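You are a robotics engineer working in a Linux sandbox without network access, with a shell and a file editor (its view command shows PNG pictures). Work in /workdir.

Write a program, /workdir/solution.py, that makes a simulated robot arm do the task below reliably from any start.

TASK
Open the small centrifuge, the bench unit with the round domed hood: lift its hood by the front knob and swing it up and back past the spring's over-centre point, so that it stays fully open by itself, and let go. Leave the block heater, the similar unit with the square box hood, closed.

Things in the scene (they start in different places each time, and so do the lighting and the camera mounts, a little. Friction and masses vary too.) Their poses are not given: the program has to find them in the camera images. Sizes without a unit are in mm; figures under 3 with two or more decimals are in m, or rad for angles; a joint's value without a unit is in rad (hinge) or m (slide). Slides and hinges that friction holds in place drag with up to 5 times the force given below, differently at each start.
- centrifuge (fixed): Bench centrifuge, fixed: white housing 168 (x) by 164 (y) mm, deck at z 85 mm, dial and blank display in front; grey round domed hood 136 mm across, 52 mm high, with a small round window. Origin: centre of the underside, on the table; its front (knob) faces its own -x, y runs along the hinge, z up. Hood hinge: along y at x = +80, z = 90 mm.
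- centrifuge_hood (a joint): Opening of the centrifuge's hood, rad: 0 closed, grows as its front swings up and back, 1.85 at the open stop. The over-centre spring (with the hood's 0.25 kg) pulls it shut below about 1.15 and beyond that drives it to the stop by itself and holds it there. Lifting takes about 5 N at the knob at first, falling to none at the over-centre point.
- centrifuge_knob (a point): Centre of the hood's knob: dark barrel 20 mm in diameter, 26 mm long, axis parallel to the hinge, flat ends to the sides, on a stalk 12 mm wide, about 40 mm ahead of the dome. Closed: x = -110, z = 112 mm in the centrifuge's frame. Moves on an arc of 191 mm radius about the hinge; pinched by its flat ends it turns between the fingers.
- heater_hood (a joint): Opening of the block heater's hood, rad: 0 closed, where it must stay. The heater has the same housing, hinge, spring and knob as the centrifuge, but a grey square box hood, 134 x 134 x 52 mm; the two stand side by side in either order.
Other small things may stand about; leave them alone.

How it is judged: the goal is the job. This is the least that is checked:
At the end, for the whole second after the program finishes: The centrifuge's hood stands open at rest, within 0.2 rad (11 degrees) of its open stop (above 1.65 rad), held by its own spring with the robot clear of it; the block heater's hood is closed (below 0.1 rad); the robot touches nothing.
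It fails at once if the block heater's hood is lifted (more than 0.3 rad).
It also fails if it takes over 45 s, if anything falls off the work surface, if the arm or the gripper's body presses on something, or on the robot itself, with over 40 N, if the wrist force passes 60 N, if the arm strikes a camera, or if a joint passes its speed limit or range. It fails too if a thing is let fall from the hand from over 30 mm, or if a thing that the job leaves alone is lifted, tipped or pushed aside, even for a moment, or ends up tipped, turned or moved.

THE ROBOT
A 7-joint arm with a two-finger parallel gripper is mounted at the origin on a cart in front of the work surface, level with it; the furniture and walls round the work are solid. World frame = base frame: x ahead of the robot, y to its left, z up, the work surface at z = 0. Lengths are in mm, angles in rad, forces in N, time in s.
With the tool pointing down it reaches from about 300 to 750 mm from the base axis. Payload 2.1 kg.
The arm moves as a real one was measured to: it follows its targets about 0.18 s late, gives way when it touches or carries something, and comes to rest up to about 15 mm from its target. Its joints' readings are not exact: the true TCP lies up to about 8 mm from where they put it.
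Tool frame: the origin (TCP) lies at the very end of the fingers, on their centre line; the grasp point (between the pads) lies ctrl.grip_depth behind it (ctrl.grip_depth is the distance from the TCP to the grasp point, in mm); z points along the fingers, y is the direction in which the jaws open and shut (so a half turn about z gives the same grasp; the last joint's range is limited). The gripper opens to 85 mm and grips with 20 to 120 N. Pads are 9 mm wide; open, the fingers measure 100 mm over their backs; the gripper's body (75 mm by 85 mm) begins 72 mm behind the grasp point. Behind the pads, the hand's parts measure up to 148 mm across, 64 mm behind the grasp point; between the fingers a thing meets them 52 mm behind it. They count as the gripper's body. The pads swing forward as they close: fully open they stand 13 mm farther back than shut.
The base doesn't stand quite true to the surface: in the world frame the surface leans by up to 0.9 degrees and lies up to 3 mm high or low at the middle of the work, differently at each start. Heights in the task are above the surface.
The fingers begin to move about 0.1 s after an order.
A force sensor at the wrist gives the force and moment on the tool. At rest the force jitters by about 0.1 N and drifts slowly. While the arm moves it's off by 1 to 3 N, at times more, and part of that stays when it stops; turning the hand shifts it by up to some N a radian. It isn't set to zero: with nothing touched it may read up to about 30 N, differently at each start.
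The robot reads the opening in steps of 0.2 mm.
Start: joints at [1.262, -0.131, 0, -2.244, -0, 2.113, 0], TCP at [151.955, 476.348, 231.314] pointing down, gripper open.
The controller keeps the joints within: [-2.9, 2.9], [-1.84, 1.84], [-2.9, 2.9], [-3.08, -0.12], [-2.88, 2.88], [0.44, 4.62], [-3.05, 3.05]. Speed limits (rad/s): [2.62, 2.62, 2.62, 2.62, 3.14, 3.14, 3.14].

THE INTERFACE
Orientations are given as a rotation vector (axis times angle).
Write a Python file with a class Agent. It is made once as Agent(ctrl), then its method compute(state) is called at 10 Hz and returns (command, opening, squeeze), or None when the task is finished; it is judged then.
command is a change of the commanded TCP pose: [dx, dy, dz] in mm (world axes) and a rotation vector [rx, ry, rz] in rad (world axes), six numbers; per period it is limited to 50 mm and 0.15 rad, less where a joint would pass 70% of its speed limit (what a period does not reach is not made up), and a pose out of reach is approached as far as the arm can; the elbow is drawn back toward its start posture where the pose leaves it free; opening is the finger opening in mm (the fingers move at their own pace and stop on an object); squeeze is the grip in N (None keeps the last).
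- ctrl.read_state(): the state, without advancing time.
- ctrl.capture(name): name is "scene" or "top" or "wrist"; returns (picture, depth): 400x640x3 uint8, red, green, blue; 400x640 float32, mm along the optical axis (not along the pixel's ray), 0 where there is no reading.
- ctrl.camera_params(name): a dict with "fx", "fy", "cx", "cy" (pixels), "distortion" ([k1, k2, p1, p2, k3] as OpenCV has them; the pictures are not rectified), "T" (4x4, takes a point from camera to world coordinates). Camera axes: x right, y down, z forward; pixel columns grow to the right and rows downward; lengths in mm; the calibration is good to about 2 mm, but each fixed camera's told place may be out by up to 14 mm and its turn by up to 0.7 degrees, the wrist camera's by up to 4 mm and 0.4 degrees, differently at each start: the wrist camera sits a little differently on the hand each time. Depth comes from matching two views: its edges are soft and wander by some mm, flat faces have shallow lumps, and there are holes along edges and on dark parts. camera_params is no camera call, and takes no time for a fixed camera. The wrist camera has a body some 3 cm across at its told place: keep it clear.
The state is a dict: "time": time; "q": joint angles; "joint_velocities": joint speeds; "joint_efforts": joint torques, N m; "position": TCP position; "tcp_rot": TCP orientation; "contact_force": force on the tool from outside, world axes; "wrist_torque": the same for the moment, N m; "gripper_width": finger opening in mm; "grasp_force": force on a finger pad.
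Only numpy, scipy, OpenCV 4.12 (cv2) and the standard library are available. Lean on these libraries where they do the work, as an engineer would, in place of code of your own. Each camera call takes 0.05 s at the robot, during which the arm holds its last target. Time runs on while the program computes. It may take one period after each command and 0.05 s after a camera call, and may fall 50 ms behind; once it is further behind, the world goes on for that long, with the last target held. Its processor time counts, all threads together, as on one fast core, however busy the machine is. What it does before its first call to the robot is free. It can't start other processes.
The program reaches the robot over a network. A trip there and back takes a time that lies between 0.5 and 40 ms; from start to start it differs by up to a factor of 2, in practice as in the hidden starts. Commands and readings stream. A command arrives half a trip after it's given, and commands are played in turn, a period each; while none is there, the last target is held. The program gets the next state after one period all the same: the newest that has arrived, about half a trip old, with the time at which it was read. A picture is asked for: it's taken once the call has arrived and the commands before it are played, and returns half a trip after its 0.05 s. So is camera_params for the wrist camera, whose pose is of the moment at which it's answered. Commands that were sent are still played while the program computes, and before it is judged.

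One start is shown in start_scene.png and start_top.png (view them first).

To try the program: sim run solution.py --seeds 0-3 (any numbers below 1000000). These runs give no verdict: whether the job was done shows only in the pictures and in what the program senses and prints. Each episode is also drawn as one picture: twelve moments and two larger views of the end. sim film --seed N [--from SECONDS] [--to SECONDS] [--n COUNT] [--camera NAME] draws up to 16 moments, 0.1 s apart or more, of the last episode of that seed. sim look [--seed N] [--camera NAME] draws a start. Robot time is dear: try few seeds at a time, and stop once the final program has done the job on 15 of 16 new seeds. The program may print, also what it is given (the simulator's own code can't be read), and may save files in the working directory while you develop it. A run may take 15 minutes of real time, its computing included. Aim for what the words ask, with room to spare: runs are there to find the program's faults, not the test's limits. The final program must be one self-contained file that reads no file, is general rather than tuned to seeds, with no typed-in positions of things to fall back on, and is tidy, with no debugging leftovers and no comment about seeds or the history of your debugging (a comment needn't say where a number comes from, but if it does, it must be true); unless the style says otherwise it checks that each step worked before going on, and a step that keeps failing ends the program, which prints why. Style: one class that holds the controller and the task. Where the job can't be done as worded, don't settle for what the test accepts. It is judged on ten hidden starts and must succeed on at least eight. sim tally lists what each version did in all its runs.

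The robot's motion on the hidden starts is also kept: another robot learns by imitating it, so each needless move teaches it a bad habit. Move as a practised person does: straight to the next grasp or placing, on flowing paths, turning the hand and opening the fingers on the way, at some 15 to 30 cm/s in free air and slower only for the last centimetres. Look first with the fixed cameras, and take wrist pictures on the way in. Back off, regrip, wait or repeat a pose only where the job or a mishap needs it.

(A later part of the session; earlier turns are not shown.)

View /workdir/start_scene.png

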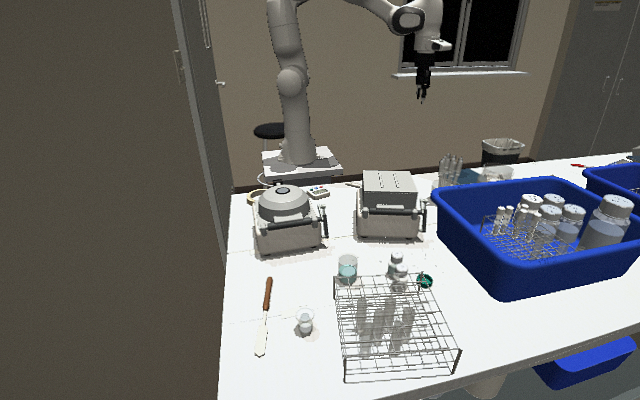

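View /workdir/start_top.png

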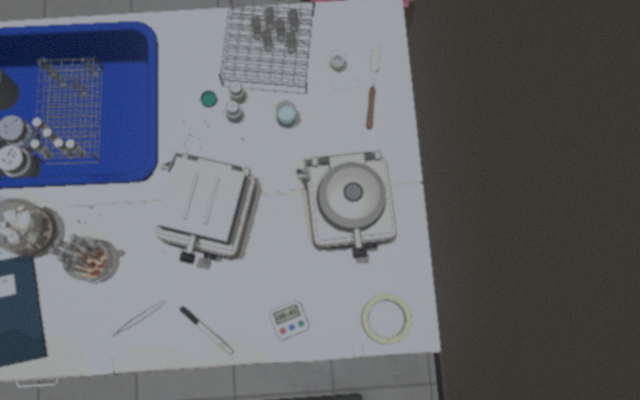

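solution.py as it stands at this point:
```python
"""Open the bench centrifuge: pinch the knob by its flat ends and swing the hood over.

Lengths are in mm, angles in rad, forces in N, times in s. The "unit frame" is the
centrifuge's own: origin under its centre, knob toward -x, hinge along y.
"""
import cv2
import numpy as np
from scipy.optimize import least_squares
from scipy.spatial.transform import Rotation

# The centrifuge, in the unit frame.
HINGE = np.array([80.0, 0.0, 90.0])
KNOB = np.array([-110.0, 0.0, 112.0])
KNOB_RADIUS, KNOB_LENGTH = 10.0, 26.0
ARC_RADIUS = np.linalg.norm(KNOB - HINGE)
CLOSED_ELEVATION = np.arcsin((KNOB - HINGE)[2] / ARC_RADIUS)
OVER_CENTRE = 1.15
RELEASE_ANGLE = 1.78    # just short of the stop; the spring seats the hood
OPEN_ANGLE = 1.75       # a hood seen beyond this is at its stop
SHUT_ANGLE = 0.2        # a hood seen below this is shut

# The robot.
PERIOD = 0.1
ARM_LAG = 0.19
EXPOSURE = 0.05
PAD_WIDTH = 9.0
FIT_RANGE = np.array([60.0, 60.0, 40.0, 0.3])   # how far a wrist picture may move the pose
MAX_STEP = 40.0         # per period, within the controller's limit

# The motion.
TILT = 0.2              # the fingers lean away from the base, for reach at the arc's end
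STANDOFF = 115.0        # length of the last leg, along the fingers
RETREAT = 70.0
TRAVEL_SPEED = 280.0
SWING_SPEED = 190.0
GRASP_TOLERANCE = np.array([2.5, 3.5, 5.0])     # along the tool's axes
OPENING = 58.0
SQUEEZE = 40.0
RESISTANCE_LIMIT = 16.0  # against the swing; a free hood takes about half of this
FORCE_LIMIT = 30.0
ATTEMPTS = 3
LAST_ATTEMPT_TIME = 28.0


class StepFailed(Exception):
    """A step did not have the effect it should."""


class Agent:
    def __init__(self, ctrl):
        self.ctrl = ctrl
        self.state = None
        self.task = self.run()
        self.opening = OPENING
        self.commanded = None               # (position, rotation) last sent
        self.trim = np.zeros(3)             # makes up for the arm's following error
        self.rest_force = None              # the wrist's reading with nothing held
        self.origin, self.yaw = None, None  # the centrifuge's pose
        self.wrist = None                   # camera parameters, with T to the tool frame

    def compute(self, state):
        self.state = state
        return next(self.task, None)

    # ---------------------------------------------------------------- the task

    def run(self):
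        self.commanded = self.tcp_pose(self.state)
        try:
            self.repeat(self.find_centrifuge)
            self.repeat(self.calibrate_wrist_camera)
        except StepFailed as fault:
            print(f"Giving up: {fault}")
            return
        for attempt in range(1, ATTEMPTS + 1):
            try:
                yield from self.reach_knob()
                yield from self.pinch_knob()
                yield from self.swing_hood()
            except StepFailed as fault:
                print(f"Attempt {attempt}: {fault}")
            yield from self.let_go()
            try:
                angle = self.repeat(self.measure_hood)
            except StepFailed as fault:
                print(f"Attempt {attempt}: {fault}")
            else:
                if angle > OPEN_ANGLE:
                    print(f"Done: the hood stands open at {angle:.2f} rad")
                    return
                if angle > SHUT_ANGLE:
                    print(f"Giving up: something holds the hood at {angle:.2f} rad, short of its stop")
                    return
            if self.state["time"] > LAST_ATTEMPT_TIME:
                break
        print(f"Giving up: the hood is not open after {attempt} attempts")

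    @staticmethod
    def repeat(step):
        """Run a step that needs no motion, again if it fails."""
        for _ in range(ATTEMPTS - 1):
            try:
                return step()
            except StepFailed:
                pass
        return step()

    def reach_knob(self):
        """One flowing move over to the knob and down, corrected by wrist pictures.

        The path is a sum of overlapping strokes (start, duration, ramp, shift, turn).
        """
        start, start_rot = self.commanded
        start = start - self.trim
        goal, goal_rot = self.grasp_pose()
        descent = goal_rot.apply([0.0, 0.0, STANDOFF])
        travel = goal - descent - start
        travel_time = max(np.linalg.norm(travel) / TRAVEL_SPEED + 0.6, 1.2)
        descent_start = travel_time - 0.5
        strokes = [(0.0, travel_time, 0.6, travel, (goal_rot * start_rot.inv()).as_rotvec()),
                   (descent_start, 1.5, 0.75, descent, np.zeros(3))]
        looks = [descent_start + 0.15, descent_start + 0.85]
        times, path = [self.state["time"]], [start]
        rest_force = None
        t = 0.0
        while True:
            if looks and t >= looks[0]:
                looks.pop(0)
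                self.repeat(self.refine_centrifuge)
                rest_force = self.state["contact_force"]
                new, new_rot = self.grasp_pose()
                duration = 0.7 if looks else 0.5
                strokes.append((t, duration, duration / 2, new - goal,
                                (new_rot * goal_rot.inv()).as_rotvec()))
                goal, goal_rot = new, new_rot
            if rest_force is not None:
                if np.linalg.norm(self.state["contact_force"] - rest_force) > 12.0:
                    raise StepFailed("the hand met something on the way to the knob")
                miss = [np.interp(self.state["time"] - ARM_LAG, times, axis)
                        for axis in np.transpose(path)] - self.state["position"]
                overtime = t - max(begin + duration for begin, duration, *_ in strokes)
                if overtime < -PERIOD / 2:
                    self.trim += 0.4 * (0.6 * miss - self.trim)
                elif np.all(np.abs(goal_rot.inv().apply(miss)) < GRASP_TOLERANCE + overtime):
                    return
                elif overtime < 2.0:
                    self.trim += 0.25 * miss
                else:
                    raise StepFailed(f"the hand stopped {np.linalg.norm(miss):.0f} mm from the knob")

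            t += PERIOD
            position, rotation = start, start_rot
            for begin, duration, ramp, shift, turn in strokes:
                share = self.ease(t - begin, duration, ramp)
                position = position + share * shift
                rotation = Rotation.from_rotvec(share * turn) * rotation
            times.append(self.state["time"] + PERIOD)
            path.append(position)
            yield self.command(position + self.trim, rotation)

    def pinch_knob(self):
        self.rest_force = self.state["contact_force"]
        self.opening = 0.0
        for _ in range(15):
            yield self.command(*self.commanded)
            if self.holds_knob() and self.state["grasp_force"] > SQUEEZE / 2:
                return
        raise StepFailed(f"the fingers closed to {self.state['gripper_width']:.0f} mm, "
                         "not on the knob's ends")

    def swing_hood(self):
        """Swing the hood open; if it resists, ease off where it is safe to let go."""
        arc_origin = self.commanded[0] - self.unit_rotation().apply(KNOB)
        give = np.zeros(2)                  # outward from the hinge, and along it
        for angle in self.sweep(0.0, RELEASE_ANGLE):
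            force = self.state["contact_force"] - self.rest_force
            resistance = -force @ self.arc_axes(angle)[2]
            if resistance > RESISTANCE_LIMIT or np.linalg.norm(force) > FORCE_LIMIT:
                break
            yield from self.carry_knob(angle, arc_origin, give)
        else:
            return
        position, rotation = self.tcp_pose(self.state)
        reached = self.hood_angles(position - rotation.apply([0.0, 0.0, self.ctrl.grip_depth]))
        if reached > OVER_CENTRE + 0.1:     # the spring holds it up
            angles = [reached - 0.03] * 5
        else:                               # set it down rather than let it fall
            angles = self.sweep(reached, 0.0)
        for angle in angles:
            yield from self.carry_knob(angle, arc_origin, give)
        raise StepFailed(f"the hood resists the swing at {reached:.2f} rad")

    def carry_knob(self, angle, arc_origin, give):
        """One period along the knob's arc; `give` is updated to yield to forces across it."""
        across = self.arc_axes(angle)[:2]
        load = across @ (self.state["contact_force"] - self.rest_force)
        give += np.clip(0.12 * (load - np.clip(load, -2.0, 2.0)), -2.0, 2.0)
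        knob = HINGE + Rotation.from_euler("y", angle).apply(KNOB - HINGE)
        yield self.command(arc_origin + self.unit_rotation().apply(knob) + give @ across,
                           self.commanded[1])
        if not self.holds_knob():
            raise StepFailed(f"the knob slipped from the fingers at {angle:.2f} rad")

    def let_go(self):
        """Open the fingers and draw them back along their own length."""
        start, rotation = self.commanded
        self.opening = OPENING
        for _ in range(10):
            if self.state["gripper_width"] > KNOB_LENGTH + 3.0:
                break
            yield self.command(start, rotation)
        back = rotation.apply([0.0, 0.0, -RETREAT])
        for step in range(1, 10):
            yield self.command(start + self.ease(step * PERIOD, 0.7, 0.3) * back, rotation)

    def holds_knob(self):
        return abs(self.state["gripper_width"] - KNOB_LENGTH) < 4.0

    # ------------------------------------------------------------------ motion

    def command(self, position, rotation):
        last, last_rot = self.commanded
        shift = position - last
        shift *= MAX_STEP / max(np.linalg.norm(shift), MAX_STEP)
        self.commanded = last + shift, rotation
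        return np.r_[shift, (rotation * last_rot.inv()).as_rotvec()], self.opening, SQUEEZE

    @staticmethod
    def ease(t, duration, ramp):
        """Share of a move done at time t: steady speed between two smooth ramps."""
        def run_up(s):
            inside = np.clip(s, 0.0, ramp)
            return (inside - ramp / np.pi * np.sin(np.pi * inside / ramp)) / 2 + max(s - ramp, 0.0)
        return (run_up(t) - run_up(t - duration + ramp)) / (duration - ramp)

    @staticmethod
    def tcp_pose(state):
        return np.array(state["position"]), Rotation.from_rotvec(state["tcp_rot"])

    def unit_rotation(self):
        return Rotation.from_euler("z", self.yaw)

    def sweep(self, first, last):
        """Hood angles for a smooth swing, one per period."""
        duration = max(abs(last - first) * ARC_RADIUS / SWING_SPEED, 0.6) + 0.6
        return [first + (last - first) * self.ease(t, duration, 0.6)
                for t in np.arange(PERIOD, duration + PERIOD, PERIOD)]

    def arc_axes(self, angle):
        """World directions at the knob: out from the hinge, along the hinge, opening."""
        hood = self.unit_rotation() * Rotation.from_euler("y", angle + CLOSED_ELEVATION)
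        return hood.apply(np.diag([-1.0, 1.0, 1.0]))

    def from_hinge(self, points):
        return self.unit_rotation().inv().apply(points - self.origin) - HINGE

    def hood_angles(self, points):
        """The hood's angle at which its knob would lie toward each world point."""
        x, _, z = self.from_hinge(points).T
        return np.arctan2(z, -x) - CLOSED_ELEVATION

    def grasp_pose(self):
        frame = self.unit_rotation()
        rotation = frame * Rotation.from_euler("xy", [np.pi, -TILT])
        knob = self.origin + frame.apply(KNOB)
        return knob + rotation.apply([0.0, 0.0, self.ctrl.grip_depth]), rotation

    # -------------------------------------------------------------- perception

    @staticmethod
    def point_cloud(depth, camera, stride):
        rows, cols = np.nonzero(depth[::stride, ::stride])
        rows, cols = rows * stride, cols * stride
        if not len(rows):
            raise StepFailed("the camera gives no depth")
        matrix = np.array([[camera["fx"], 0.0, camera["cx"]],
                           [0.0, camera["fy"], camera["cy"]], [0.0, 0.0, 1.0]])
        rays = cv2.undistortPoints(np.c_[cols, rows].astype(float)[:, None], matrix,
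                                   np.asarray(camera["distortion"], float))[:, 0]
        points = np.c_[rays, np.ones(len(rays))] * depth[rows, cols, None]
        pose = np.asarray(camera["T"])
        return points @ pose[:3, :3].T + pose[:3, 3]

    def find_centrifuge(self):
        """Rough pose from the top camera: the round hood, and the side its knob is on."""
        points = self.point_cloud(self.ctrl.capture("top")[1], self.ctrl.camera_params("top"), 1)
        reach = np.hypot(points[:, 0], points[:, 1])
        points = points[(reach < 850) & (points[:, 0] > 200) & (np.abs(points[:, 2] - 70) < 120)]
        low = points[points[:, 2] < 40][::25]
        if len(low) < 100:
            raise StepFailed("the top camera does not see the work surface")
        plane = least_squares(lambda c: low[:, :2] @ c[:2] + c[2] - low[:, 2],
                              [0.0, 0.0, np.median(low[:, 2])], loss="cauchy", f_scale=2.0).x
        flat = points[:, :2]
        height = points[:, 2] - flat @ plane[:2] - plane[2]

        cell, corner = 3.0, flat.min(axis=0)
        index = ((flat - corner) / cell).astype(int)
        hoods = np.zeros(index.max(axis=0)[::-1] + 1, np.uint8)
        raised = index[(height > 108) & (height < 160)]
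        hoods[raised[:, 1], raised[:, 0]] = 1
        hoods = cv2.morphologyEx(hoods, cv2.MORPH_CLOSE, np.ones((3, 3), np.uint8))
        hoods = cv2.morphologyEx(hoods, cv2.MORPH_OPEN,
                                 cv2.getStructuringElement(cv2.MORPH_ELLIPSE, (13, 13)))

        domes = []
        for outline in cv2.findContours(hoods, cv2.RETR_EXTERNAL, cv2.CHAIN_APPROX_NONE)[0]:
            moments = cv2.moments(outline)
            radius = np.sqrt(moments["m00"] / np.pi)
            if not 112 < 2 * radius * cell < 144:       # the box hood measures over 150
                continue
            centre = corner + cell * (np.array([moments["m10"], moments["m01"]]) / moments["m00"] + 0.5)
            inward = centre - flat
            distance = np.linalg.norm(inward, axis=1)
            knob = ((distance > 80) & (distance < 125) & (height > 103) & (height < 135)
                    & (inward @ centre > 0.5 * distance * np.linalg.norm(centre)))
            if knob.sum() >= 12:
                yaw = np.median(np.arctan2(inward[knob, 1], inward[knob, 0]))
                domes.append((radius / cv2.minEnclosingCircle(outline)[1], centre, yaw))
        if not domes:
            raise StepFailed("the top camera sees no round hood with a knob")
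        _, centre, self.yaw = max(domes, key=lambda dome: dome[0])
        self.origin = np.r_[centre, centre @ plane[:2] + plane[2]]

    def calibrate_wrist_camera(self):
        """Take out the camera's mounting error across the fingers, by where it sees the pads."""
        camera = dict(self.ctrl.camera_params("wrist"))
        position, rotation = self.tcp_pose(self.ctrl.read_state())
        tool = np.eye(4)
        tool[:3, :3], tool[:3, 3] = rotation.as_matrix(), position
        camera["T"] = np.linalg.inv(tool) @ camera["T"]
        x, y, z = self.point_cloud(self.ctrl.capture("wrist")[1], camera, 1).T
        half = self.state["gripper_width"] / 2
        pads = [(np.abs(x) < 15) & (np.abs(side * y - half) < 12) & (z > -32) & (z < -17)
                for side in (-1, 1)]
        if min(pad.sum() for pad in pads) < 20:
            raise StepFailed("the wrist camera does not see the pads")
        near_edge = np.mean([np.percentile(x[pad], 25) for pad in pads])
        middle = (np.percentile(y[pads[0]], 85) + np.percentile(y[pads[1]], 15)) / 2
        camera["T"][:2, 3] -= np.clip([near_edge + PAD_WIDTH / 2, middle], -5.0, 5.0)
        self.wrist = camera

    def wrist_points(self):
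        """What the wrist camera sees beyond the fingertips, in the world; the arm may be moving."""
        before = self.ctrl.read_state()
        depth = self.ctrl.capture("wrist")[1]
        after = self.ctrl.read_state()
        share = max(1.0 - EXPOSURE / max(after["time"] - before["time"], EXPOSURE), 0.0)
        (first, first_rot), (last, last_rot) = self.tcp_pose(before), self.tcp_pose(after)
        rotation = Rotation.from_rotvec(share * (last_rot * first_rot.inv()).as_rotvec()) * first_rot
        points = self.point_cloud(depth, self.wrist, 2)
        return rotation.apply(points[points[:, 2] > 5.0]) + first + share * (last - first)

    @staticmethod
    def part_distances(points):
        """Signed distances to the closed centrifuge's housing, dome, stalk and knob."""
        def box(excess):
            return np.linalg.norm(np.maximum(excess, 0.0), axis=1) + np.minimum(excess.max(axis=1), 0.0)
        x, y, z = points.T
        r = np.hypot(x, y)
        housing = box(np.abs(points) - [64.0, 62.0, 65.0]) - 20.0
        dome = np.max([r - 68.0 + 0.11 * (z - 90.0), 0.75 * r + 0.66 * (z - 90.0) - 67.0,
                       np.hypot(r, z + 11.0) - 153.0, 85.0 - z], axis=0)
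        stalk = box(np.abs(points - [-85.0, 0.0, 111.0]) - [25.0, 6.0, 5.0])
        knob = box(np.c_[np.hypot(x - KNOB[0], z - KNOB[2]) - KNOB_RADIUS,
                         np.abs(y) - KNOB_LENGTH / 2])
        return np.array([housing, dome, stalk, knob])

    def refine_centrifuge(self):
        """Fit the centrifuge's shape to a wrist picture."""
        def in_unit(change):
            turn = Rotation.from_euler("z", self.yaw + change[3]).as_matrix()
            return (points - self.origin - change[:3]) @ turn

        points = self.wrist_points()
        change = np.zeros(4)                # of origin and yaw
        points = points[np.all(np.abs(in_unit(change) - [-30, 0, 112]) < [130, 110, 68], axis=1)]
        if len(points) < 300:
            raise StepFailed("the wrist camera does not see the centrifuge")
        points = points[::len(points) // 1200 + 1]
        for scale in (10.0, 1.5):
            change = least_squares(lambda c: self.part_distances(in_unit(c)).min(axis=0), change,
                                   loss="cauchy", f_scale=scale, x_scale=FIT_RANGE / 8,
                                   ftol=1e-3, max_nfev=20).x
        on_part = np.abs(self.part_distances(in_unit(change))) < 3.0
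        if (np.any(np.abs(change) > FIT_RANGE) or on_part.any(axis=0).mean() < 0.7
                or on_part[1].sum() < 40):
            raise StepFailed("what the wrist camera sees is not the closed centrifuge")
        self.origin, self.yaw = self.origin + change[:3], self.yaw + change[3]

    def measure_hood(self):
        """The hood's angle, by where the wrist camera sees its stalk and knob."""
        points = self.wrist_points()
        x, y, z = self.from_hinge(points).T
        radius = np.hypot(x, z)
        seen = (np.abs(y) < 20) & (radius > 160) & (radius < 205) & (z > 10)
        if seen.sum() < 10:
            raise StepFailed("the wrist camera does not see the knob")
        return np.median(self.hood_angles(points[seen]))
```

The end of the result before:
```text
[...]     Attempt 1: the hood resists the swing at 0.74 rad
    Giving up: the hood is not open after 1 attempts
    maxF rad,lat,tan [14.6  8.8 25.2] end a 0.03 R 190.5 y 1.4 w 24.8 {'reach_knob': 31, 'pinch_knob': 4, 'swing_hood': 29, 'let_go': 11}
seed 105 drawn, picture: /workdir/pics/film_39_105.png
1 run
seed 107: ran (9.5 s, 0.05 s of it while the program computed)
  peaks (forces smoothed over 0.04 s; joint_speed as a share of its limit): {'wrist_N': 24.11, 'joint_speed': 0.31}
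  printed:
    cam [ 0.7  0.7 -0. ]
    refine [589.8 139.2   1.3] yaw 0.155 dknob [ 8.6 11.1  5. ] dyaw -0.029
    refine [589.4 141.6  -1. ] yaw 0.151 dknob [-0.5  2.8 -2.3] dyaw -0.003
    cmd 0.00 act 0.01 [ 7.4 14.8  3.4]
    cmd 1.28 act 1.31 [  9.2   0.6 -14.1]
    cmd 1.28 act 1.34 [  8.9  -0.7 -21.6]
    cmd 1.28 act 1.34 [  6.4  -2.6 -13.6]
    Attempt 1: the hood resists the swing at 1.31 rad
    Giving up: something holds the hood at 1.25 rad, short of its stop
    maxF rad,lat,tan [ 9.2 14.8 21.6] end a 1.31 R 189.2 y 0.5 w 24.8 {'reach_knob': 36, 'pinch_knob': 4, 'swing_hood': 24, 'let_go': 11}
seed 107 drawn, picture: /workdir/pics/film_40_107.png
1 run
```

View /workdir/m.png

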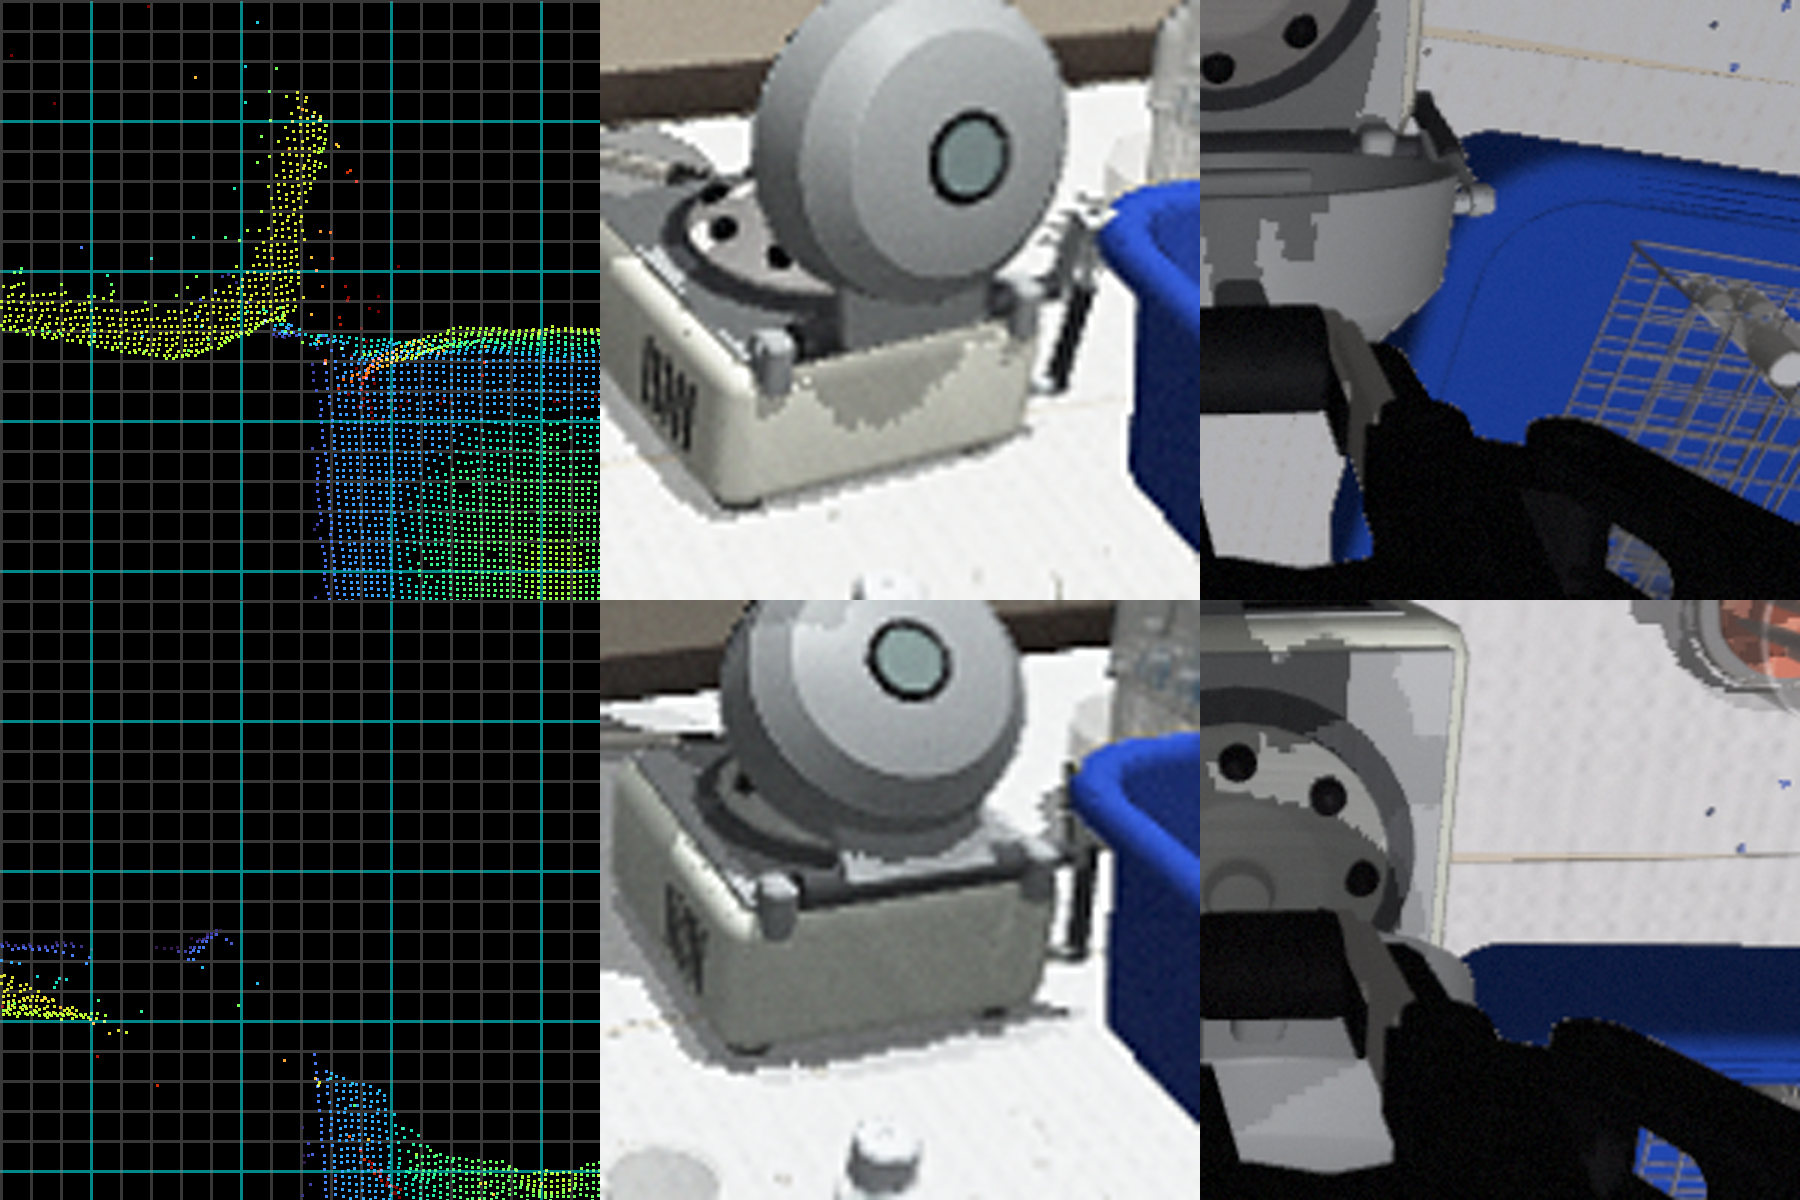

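```bash
cd /workdir; python3 - <<'E'
s=open('solution.py').read()
def rep(a,b):
    global s
    assert s.count(a)==1,a
    s=s.replace(a,b)
rep("FIT_RANGE = np.array([60.0, 60.0, 40.0, 0.3])   # how far a wrist picture may move the pose\n","")
rep("GRASP_TOLERANCE = np.array([2.5, 3.5, 5.0])     # along the tool's axes\n","")
rep("RESISTANCE_LIMIT = 16.0  # against the swing; a free hood takes about half of this\n",'''
# The checks.
FIT_RANGE = np.array([60.0, 60.0, 40.0, 0.3])   # how far a wrist picture may move the pose
GRASP_TOLERANCE = np.array([2.5, 3.5, 5.0])     # along the tool's axes
TOUCH_FORCE = 12.0                              # on the way to the knob
RESISTANCE_LIMIT = 16.0                         # against the swing; a free hood takes about half
''')
rep("rest_force) > 12.0:","rest_force) > TOUCH_FORCE:")
rep("        self.wrist = None  ","        self.blocked_at = None              # the angle at which the hood met an obstacle\n        self.wrist = None  ")
rep("        if reached > OVER_CENTRE + 0.1: ","        if resistance > RESISTANCE_LIMIT and reached > SHUT_ANGLE:\n            self.blocked_at = reached\n        if reached > OVER_CENTRE + 0.1: ")
i=s.index("            try:\n                angle = self.repeat(self.measure_hood)");j=s.index('            if self.state["time"] > LAST')
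s=s[:i]+'''            try:
                angle = self.repeat(self.measure_hood)
            except StepFailed as fault:
                print(f"Attempt {attempt}: {fault}")
                angle = None
            if angle is not None and angle > OPEN_ANGLE:
                print(f"Done: the hood stands open at {angle:.2f} rad")
                return
            if self.blocked_at is not None:
                print(f"Giving up: an obstacle blocks the hood at {self.blocked_at:.2f} rad")
                return
            if angle is not None and angle > SHUT_ANGLE:
                print(f"Giving up: the hood stays at {angle:.2f} rad, short of its stop")
                return
'''+s[j:]
open('solution.py','w').write(s)
E
sim run solution.py --seeds 200-215 | grep -v drawn
```

```text
seed 200: ran (9.09 s, 0.07 s of it while the program computed)
  peaks (forces smoothed over 0.04 s; joint_speed as a share of its limit): {'wrist_N': 8.88, 'joint_speed': 0.28}
  printed:
    Done: the hood stands open at 1.81 rad
seed 201: ran (21.73 s, 0.05 s of it while the program computed)
  peaks (forces smoothed over 0.04 s; joint_speed as a share of its limit): {'wrist_N': 28.0, 'joint_speed': 0.18}
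  printed:
    Attempt 1: the hood resists the swing at 0.19 rad
    Attempt 2: the hood resists the swing at 0.19 rad
    Attempt 3: the hood resists the swing at 0.19 rad
    Giving up: the hood is not open after 3 attempts
seed 202: ran (8.94 s, 0.1 s of it while the program computed)
  peaks (forces smoothed over 0.04 s; joint_speed as a share of its limit): {'wrist_N': 15.04, 'joint_speed': 0.29}
  printed:
    Done: the hood stands open at 1.82 rad
seed 203: ran (8.77 s, 0.07 s of it while the program computed)
  peaks (forces smoothed over 0.04 s; joint_speed as a share of its limit): {'wrist_N': 11.68, 'joint_speed': 0.3}
  printed:
    Done: the hood stands open at 1.82 rad
seed 204: ran (8.72 s)
  peaks (forces smoothed over 0.04 s; joint_speed as a share of its limit): {'wrist_N': 8.28, 'joint_speed': 0.27}
  printed:
    Done: the hood stands open at 1.83 rad
seed 205: ran (8.8 s)
  peaks (forces smoothed over 0.04 s; joint_speed as a share of its limit): {'wrist_N': 9.9, 'joint_speed': 0.3}
  printed:
    Done: the hood stands open at 1.82 rad
seed 206: ran (9.15 s, 0.05 s of it while the program computed)
  peaks (forces smoothed over 0.04 s; joint_speed as a share of its limit): {'wrist_N': 8.48, 'joint_speed': 0.31}
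  printed:
    Done: the hood stands open at 1.81 rad
seed 207: ran (8.8 s, 0.08 s of it while the program computed)
  peaks (forces smoothed over 0.04 s; joint_speed as a share of its limit): {'wrist_N': 12.92, 'joint_speed': 0.28}
  printed:
    Done: the hood stands open at 1.83 rad
seed 208: ran (21.73 s, 0.05 s of it while the program computed)
  peaks (forces smoothed over 0.04 s; joint_speed as a share of its limit): {'wrist_N': 29.24, 'joint_speed': 0.17}
  printed:
    Attempt 1: the hood resists the swing at 0.18 rad
    Attempt 2: the hood resists the swing at 0.15 rad
    Attempt 3: the hood resists the swing at 0.18 rad
    Giving up: the hood is not open after 3 attempts
seed 209: ran (9.6 s, 0.06 s of it while the program computed)
  peaks (forces smoothed over 0.04 s; joint_speed as a share of its limit): {'wrist_N': 12.6, 'joint_speed': 0.28}
  printed:
    Done: the hood stands open at 1.83 rad
seed 210: ran (9.83 s, 0.12 s of it while the program computed)
  peaks (forces smoothed over 0.04 s; joint_speed as a share of its limit): {'wrist_N': 8.29, 'joint_speed': 0.26}
  printed:
    Done: the hood stands open at 1.82 rad
seed 211: ran (9.23 s, 0.09 s of it while the program computed)
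  peaks (forces smoothed over 0.04 s; joint_speed as a share of its limit): {'wrist_N': 14.16, 'joint_speed': 0.3}
  printed:
    Giving up: the hood stays at 1.56 rad, short of its stop
seed 212: ran (9.77 s, 0.06 s of it while the program computed)
  peaks (forces smoothed over 0.04 s; joint_speed as a share of its limit): {'wrist_N': 15.67, 'joint_speed': 0.26}
  printed:
    Done: the hood stands open at 1.81 rad
seed 213: ran (9.91 s, 0.06 s of it while the program computed)
  peaks (forces smoothed over 0.04 s; joint_speed as a share of its limit): {'wrist_N': 15.82, 'joint_speed': 0.29}
  printed:
    Done: the hood stands open at 1.81 rad
seed 214: ran (8.96 s, 0.05 s of it while the program computed)
  peaks (forces smoothed over 0.04 s; joint_speed as a share of its limit): {'wrist_N': 13.77, 'joint_speed': 0.28}
  printed:
    Done: the hood stands open at 1.80 rad
seed 215: ran (9.42 s, 0.05 s of it while the program computed)
  peaks (forces smoothed over 0.04 s; joint_speed as a share of its limit): {'wrist_N': 15.13, 'joint_speed': 0.33}
  printed:
    Giving up: the hood stays at 1.70 rad, short of its stop
16 run
```

```bash
cd /workdir; python3 -c "
import cv2,glob,numpy as np
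def last(s):return cv2.imread(sorted(glob.glob(f'pics/film_*_{s}.png'))[-1])
def lab(i,s):i=i.copy();cv2.putText(i,str(s),(10,50),0,1,(0,0,255),2);return i
F=[lab(last(s)[675:],s) for s in(201,208,211,215)]
cv2.imwrite('m.png',np.vstack(F))
G=[lab(cv2.resize(last(s)[675:,:600],(480,360)),s) for s in range(200,216) if s not in(201,208,211,215)]
cv2.imwrite('m2.png',np.vstack([np.hstack(G[i:i+4]) for i in(0,4,8)]))"
```

View /workdir/m.png

View /workdir/m2.png

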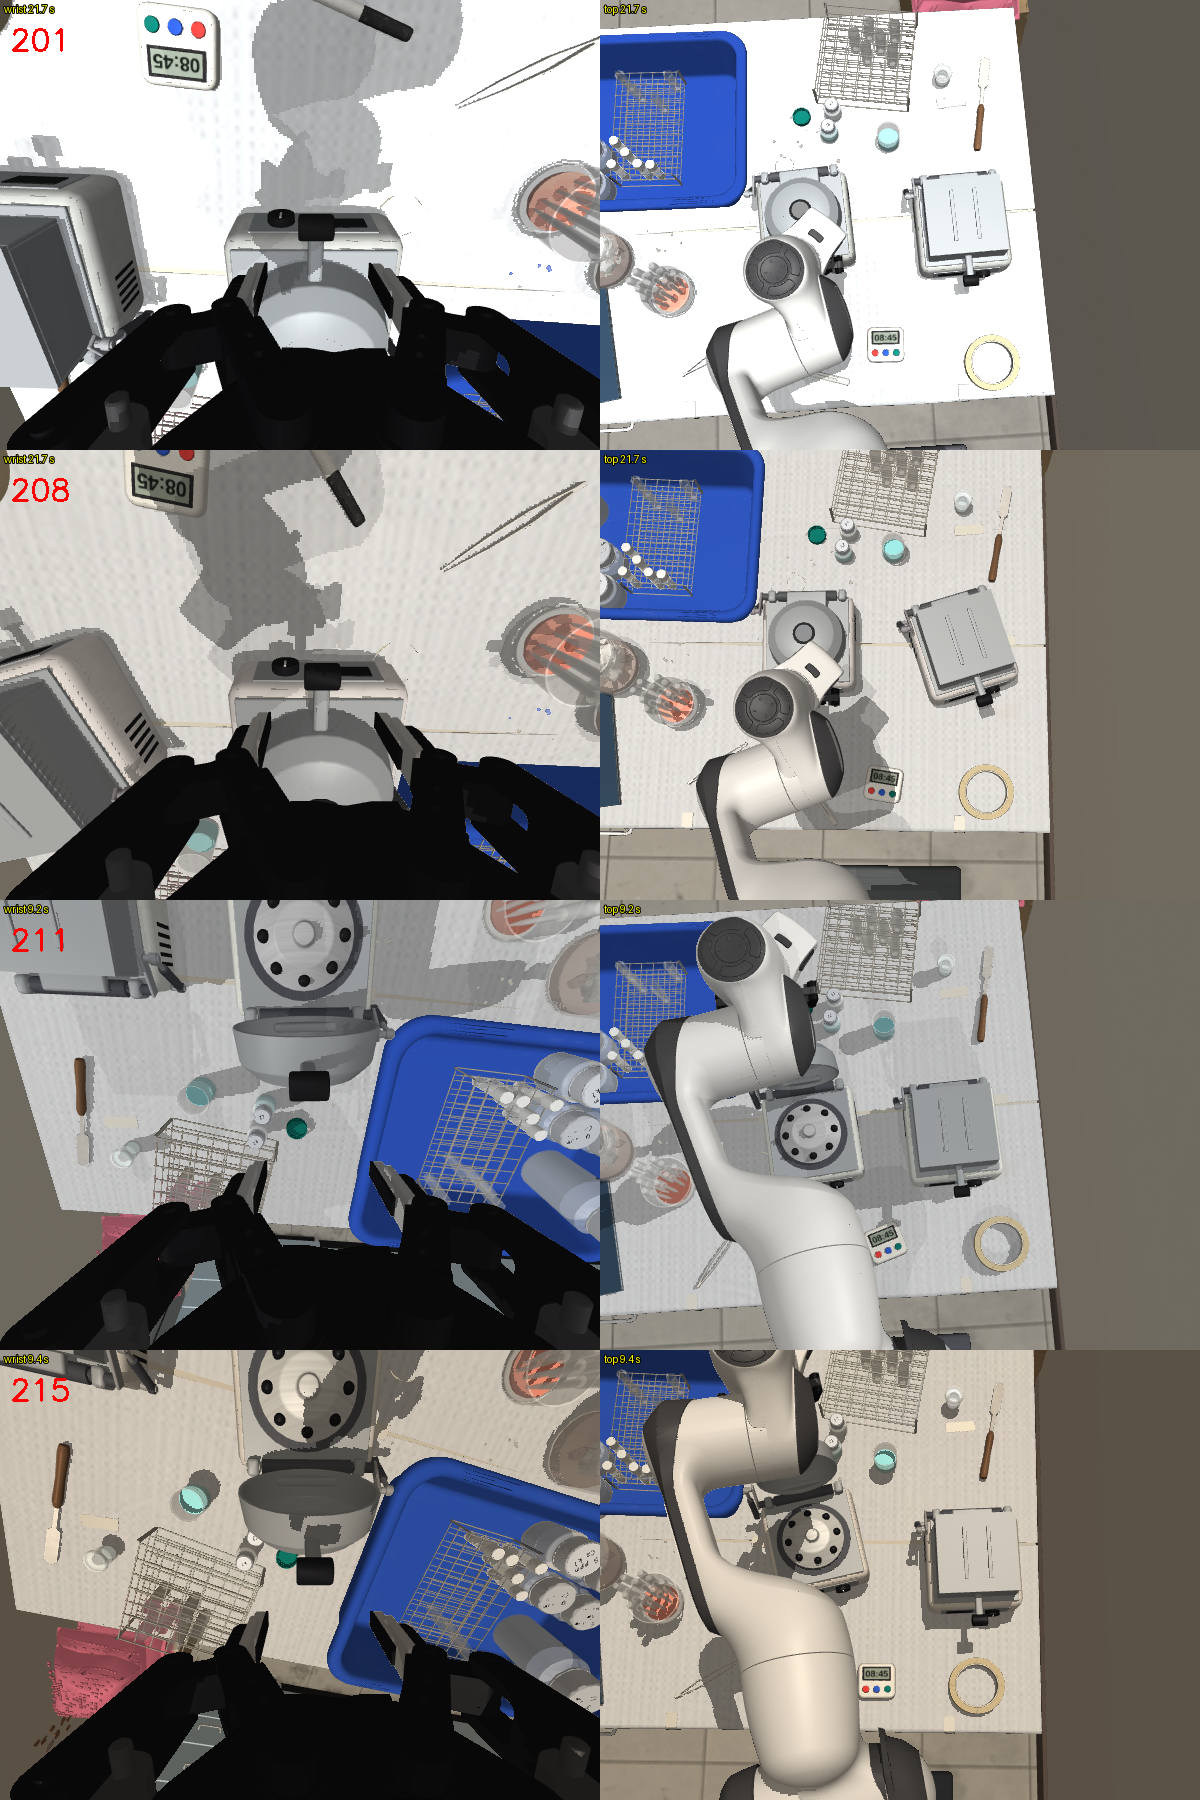

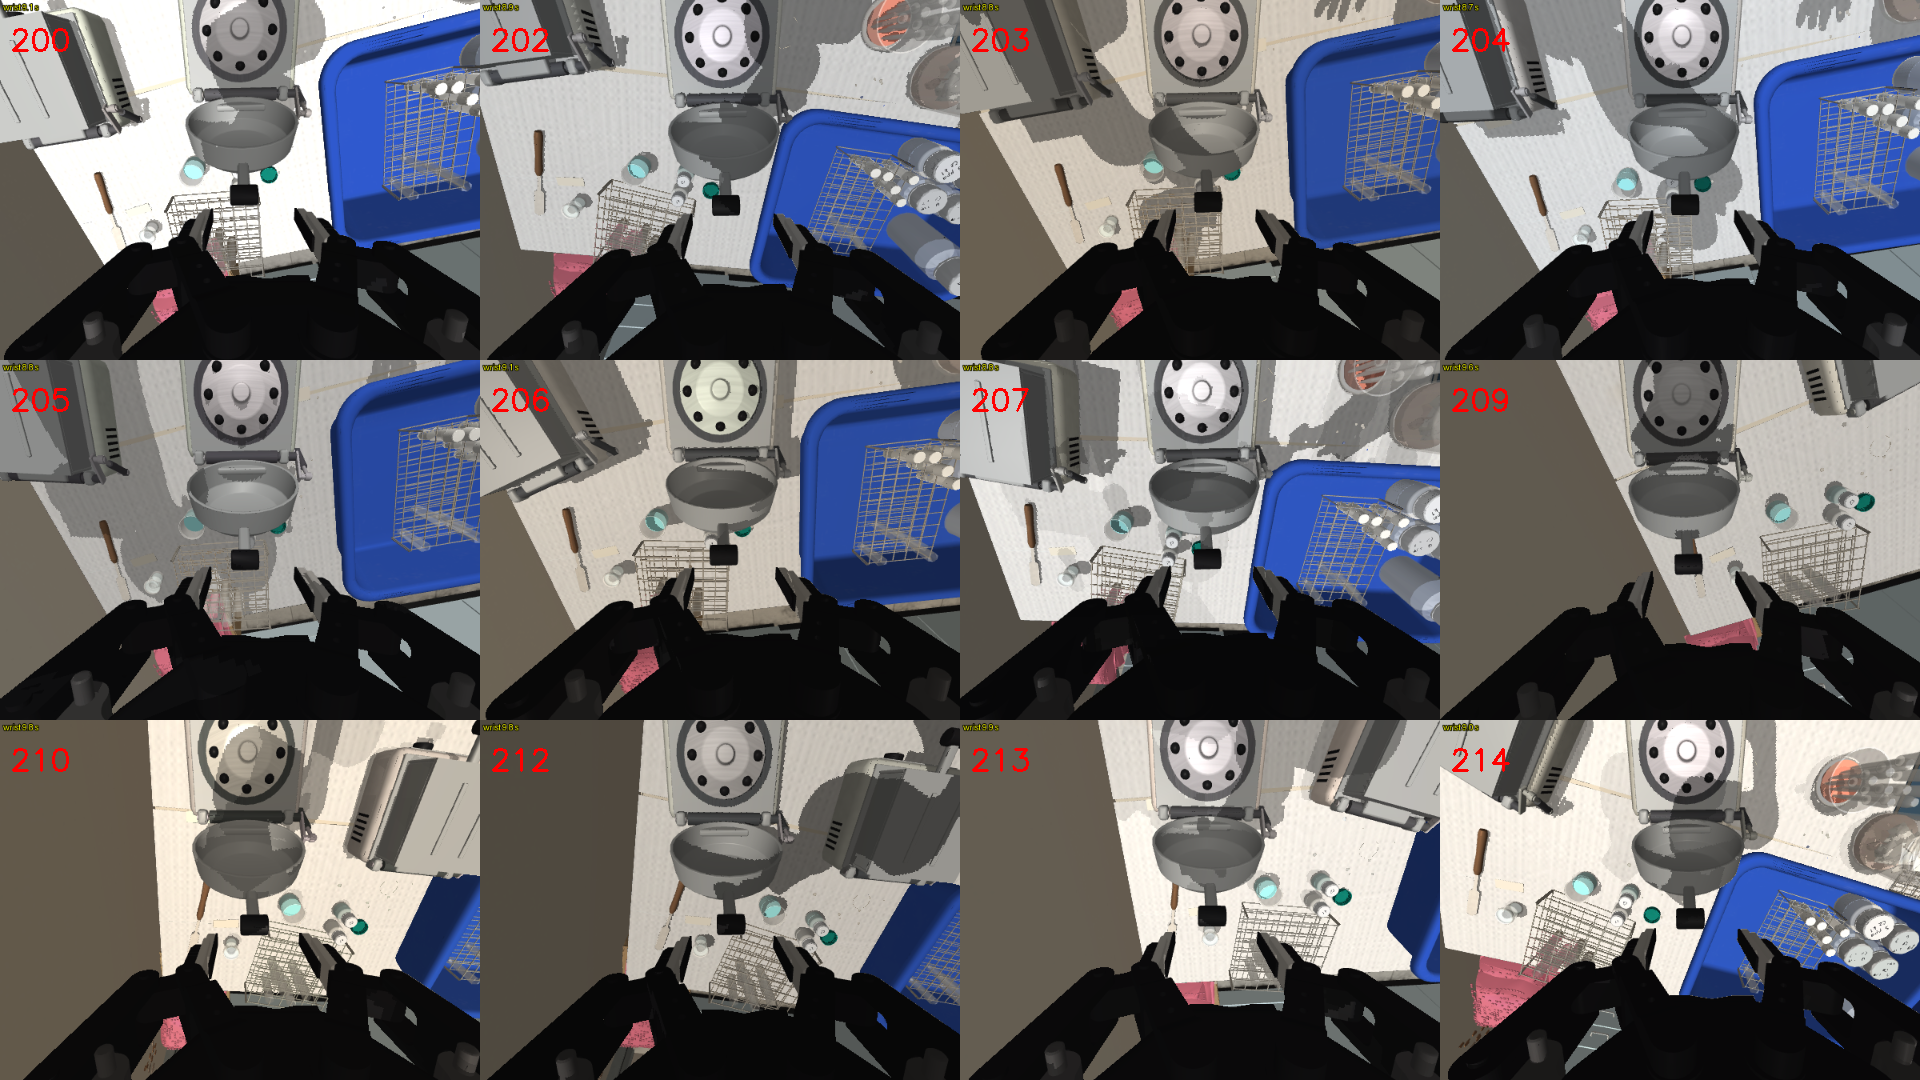

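```bash
cd /workdir; (sed 's/^ATTEMPTS = 3/ATTEMPTS = 1/' solution.py; cat <<'E'
_B=Agent
class Agent(_B):
    def swing_hood(s):
        print('pose',s.origin.round(),round(s.yaw,2))
        o=s.commanded[0]-s.unit_rotation().apply(KNOB);g=np.zeros(2);a=0;hold=0;out=[]
        for i in range(90):
            p,r=s.tcp_pose(s.state);act=s.hood_angles(p-r.apply([0,0,18.7]))
            res=-(s.state['contact_force']-s.rest_force)@s.arc_axes(act)[2]
            if res>9.5 or out: out.append('%.2f:%.0f'%(act,res))
            if res>30: hold+=1
            if hold>4 or act>1.8: break
            a+=0 if res>30 else .02 if res>9.5 else min(.05,.01*i)
            a=min(a,2.1)
            yield from s.carry_knob(a,o,g)
        print(' '.join(out))
        for b in ([act-.02]*5 if act>1.25 else s.sweep(act,0)): yield from s.carry_knob(b,o,g)
E
) > dbg3.py; for s in 201 208 211 215; do sim run dbg3.py --seeds $s | grep -v -e drawn -e '1 run' & done; wait
```

```text
seed 215: ran (11.82 s, 0.05 s of it while the program computed)
  peaks (forces smoothed over 0.04 s; joint_speed as a share of its limit): {'wrist_N': 15.13, 'joint_speed': 0.22}
  printed:
    pose [611. 119.   2.] 0.23
    
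    Done: the hood stands open at 1.84 rad
seed 208: ran (11.26 s, 0.05 s of it while the program computed)
  peaks (forces smoothed over 0.04 s; joint_speed as a share of its limit): {'wrist_N': 32.1, 'joint_speed': 0.21}
  printed:
    pose [613. 151.   8.] 0.02
    0.13:11 0.15:17 0.17:18 0.17:19 0.18:20 0.18:20 0.18:22 0.19:22 0.19:23 0.19:24 0.20:24 0.20:25 0.20:27 0.21:27 0.21:28 0.21:29 0.21:29 0.22:30 0.22:30 0.22:31 0.22:31 0.22:31 0.22:30
    Giving up: the hood is not open after 1 attempts
seed 201: ran (11.38 s, 0.06 s of it while the program computed)
  peaks (forces smoothed over 0.04 s; joint_speed as a share of its limit): {'wrist_N': 32.14, 'joint_speed': 0.21}
  printed:
    pose [616. 144.  -0.] 0.05
    0.13:10 0.16:15 0.17:16 0.18:17 0.19:19 0.19:20 0.20:21 0.20:21 0.20:22 0.21:23 0.21:24 0.21:25 0.22:25 0.22:26 0.22:27 0.23:28 0.23:29 0.23:29 0.23:30 0.24:31 0.24:31 0.24:31 0.24:31 0.24:30
    Giving up: the hood is not open after 1 attempts
seed 211: ran (12.73 s, 0.09 s of it while the program computed)
  peaks (forces smoothed over 0.04 s; joint_speed as a share of its limit): {'wrist_N': 34.72, 'joint_speed': 0.2}
  printed:
    pose [573. 135.   4.] 0.09
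    1.63:10 1.64:13 1.65:16 1.66:17 1.66:20 1.67:21 1.67:23 1.68:24 1.68:26 1.69:28 1.69:30 1.69:32 1.70:33 1.70:34 1.70:33 1.70:34
    Giving up: the hood stays at 1.56 rad, short of its stop
```

```bash
cd /workdir; python3 - <<'E'
s=open('solution.py').read()
def rep(a,b):
    global s
    assert s.count(a)==1,a
    s=s.replace(a,b)
rep("RELEASE_ANGLE = 1.78    # just short of the stop; the spring seats the hood\n","STOP_ANGLE = 1.85\nRELEASE_ANGLE = 1.80    # the hand holds on until it has come this far\n")
rep("SHUT_ANGLE = 0.2 ","SHUT_ANGLE = 0.1 ")
rep("RESISTANCE_LIMIT = 16.0                         # against the swing; a free hood takes about half","RESISTANCE_LIMIT = 18.0                         # against the swing; a free hood takes under half")
rep('''        for angle in self.sweep(0.0, RELEASE_ANGLE):
''','''        press_home = np.linspace(STOP_ANGLE, STOP_ANGLE + 0.15, 8)      # needed if the hood rubs
        for angle in np.r_[self.sweep(0.0, STOP_ANGLE), press_home]:
            position, rotation = self.tcp_pose(self.state)
            reached = self.hood_angles(position - rotation.apply([0.0, 0.0, self.ctrl.grip_depth]))
            if reached > RELEASE_ANGLE:
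                return
''')
rep('''        else:
            return
        position, rotation = self.tcp_pose(self.state)
        reached = self.hood_angles(position - rotation.apply([0.0, 0.0, self.ctrl.grip_depth]))
''','')
open('solution.py','w').write(s)
E
sed -n '/def swing_hood/,/def carry_knob/p' solution.py
(cat solution.py; sed s/VERB/0/ dbg_tail.py) > dbg.py; for s in 215 208 1; do sim run dbg.py --seeds $s | grep -v -e drawn -e '1 run' -e refine -e cam & done; wait
```

```text
    def swing_hood(self):
        """Swing the hood open; if it resists, ease off where it is safe to let go."""
        arc_origin = self.commanded[0] - self.unit_rotation().apply(KNOB)
        give = np.zeros(2)                  # outward from the hinge, and along it
        press_home = np.linspace(STOP_ANGLE, STOP_ANGLE + 0.15, 8)      # needed if the hood rubs
        for angle in np.r_[self.sweep(0.0, STOP_ANGLE), press_home]:
            position, rotation = self.tcp_pose(self.state)
            reached = self.hood_angles(position - rotation.apply([0.0, 0.0, self.ctrl.grip_depth]))
            if reached > RELEASE_ANGLE:
                return
            force = self.state["contact_force"] - self.rest_force
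            resistance = -force @ self.arc_axes(angle)[2]
            if resistance > RESISTANCE_LIMIT or np.linalg.norm(force) > FORCE_LIMIT:
                break
            yield from self.carry_knob(angle, arc_origin, give)
        if resistance > RESISTANCE_LIMIT and reached > SHUT_ANGLE:
            self.blocked_at = reached
        if reached > OVER_CENTRE + 0.1:     # the spring holds it up
            angles = [reached - 0.03] * 5
        else:                               # set it down rather than let it fall
            angles = self.sweep(reached, 0.0)
        for angle in angles:
            yield from self.carry_knob(angle, arc_origin, give)
        raise StepFailed(f"the hood resists the swing at {reached:.2f} rad")

    def carry_knob(self, angle, arc_origin, give):
seed 215: ran (9.72 s, 0.05 s of it while the program computed)
  peaks (forces smoothed over 0.04 s; joint_speed as a share of its limit): {'wrist_N': 15.13, 'joint_speed': 0.34}
  printed:
    Done: the hood stands open at 1.75 rad
    maxF rad,lat,tan [ 5.  11.7  7.6] end a 1.80 R 187.0 y 1.1 w 24.8 {'reach_knob': 37, 'pinch_knob': 4, 'swing_hood': 27, 'let_go': 11}
seed 208: ran (8.96 s, 0.05 s of it while the program computed)
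  peaks (forces smoothed over 0.04 s; joint_speed as a share of its limit): {'wrist_N': 29.14, 'joint_speed': 0.17}
  printed:
    Attempt 1: the hood resists the swing at 0.18 rad
    Giving up: an obstacle blocks the hood at 0.18 rad
    maxF rad,lat,tan [ 7.5  8.1 29.4] end a 0.02 R 189.8 y 0.9 w 24.4 {'reach_knob': 36, 'pinch_knob': 4, 'swing_hood': 21, 'let_go': 11}
seed 1: ran (10.12 s, 0.07 s of it while the program computed)
  peaks (forces smoothed over 0.04 s; joint_speed as a share of its limit): {'wrist_N': 13.21, 'joint_speed': 0.25}
  printed:
    Done: the hood stands open at 1.84 rad
    maxF rad,lat,tan [6.5 7.5 8.3] end a 1.77 R 190.0 y 4.6 w 24.8 {'reach_knob': 43, 'pinch_knob': 4, 'swing_hood': 25, 'let_go': 11}
```

```bash
cd /workdir; sed -i 's/^RELEASE_ANGLE = 1.80 /RELEASE_ANGLE = 1.84 /; s/^OPEN_ANGLE = 1.75 /OPEN_ANGLE = 1.78 /' solution.py
(cat solution.py; sed s/VERB/0/ dbg_tail.py) > dbg.py; for s in 215 2; do sim run dbg.py --seeds $s | grep -v -e drawn -e '1 run' -e refine -e cam & done; wait
```

```text
seed 215: ran (10.12 s, 0.05 s of it while the program computed)
  peaks (forces smoothed over 0.04 s; joint_speed as a share of its limit): {'wrist_N': 15.13, 'joint_speed': 0.34}
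  printed:
    Giving up: the hood stays at 1.73 rad, short of its stop
    maxF rad,lat,tan [ 5.  11.7  7.6] end a 1.83 R 187.0 y 1.1 w 24.8 {'reach_knob': 37, 'pinch_knob': 4, 'swing_hood': 31, 'let_go': 11}
seed 2: ran (9.08 s, 0.05 s of it while the program computed)
  peaks (forces smoothed over 0.04 s; joint_speed as a share of its limit): {'wrist_N': 7.78, 'joint_speed': 0.25}
  printed:
    Done: the hood stands open at 1.83 rad
    maxF rad,lat,tan [5.6 2.5 7.7] end a 1.84 R 187.3 y -5.1 w 24.6 {'reach_knob': 31, 'pinch_knob': 4, 'swing_hood': 27, 'let_go': 11}
```

```bash
cd /workdir; (cat solution.py; sed -e s/VERB/1/ -e "s/if s.V and .*a<.2)):/if a>1.55:/" dbg_tail.py; cat <<'E'
_B=Agent
class Agent(_B):
    def measure_hood(s):
        for i in range(4):
            P=s.wrist_points();x,y,z=s.from_hinge(P).T;r=np.hypot(x,z);k=(np.abs(y)<20)&(r>160)&(r<205)&(z>10)
            print(k.sum(),[round(float(v),2) for v in np.percentile(s.hood_angles(P[k]),[5,25,50,75,95])])
        return _B.measure_hood(s)
E
) > dbg.py; sim run dbg.py --seeds 215; sim film --seed 215 --from 6.9 --to 9.1 --n 12 --camera wrist
```

```text
seed 215: ran (10.46 s, 0.05 s of it while the program computed)
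  peaks (forces smoothed over 0.04 s; joint_speed as a share of its limit): {'wrist_N': 15.13, 'joint_speed': 0.34}
  printed:
    cam [ 1.4 -0.2 -0. ]
    refine [612.1 117.5   3.5] yaw 0.237 dknob [ 9.2 -9.8  9.9] dyaw 0.012
    refine [611.1 119.2   1.6] yaw 0.234 dknob [-1.1  2.  -1.9] dyaw -0.003
    6.61 swing v 192 [198.4   1.3 164.6] a1.50 R186.8 F [ 0.9  0.3 -2.3] w 24.8 g 46 [6.1 1.  1. ]
    6.71 swing v 184 [216.7   1.4 162.9] a1.60 R186.8 F [ 0.1  1.7 -1.9] w 24.8 g 47 [6.1 1.  1. ]
    6.81 swing v 155 [231.9   1.3 160.1] a1.68 R186.9 F [ 2.8  1.3 -3.3] w 24.8 g 48 [6.1 1.  1. ]
    6.91 swing v 107 [242.3   1.2 157.5] a1.74 R186.9 F [ 1.7  1.  -3.9] w 24.8 g 48 [6.1 1.  1. ]
    7.01 swing v  72 [249.2   1.1 155.4] a1.78 R187.0 F [ 1.8  0.6 -4.7] w 24.8 g 48 [6.1 1.  1. ]
    7.11 swing v  34 [252.5   1.1 154.3] a1.80 R187.0 F [ 0.8  1.7 -4.5] w 24.8 g 48 [6.1 1.  1. ]
    7.21 swing v  12 [253.7   1.1 153.9] a1.80 R187.0 F [ 0.4  1.4 -5. ] w 24.8 g 48 [6.1 1.  1. ]
    7.31 swing v   8 [254.4   1.1 153.6] a1.81 R187.0 F [ 0.1  1.3 -5.8] w 24.8 g 48 [6.1 1.  1. ]
    7.41 swing v   8 [255.2   1.1 153.2] a1.81 R187.0 F [-1.7  1.6 -3.4] w 24.8 g 48 [6.1 1.  1. ]
    7.51 swing v  42 [259.1   1.1 151.8] a1.83 R187.0 F [ 0.8  1.4 -6.8] w 24.8 g 48 [6.1 1.  1. ]
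    7.61 let_g v  23 [261.2   1.1 150.9] a1.85 R187.0 F [ 0.2  1.2 -8.2] w 24.8 g 49 [6.1 1.  1. ]
    7.71 let_g v  14 [262.6   1.1 150.3] a1.85 R187.0 F [  0.9   0.9 -10. ] w 24.8 g 49 [6.1 1.  1. ]
    7.81 let_g v  51 [267.1   1.3 148.4] a1.88 R187.0 F [-0.   0.4 -0.5] w 33.0 g 0 [6.1 1.  1. ]
    7.91 let_g v  70 [273.5   0.7 145.9] a1.92 R187.5 F [ 0.1  0.  -0.8] w 48.0 g 0 [6.1 1.  1. ]
    8.01 let_g v  40 [276.8  -0.1 143.8] a1.94 R187.2 F [-0.4 -0.4  0.4] w 58.0 g 0 [6.1 1.  1. ]
    8.11 let_g v  26 [278.9  -0.4 145.2] a1.94 R189.3 F [-0.6 -0.3  0.1] w 58.0 g 0 [6.1 1.  1. ]
    8.21 let_g v  73 [281.5  -0.4 151.9] a1.94 R196.5 F [-1.1  0.   0.6] w 58.0 g 0 [6.1 1.  1. ]
    8.31 let_g v 117 [282.1  -0.2 163.5] a1.92 R207.1 F [-0.9 -0.4  0.1] w 58.0 g 0 [6.1 1.  1. ]
    8.41 let_g v 161 [280.3   0.1 179.5] a1.88 R220.8 F [-0.8 -0.7  0.2] w 58.0 g 0 [6.1 1.  1. ]
    8.51 let_g v 172 [277.4   0.4 196.5] a1.84 R235.3 F [-0.3  0.5  0. ] w 58.0 g 0 [6.1 1.  1. ]
    8.61 let_g v 129 [274.7   0.6 209.1] a1.81 R246.2 F [ 1.6 -0.  -0.6] w 58.0 g 0 [6.1 1.  1. ]
    238 [1.7, 1.71, 1.73, 1.74, 1.79]
    251 [1.7, 1.71, 1.73, 1.74, 1.8]
    281 [1.7, 1.71, 1.73, 1.74, 1.79]
    263 [1.7, 1.71, 1.73, 1.74, 1.77]
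    Giving up: the hood stays at 1.73 rad, short of its stop
    8.71 end v  55 [273.4   0.7 214.5] a1.79 R250.8 F [ 1.  -0.1 -0.6] w 58.0 g 0 [6.1 1.  1. ]
    maxF rad,lat,tan [ 5.  11.7  7.6] end a 1.83 R 187.0 y 1.1 w 24.8 {'reach_knob': 37, 'pinch_knob': 4, 'swing_hood': 31, 'let_go': 11}
seed 215 drawn, picture: /workdir/pics/film_66_215.png
1 run
picture: /workdir/pics/part_5_215.png
```

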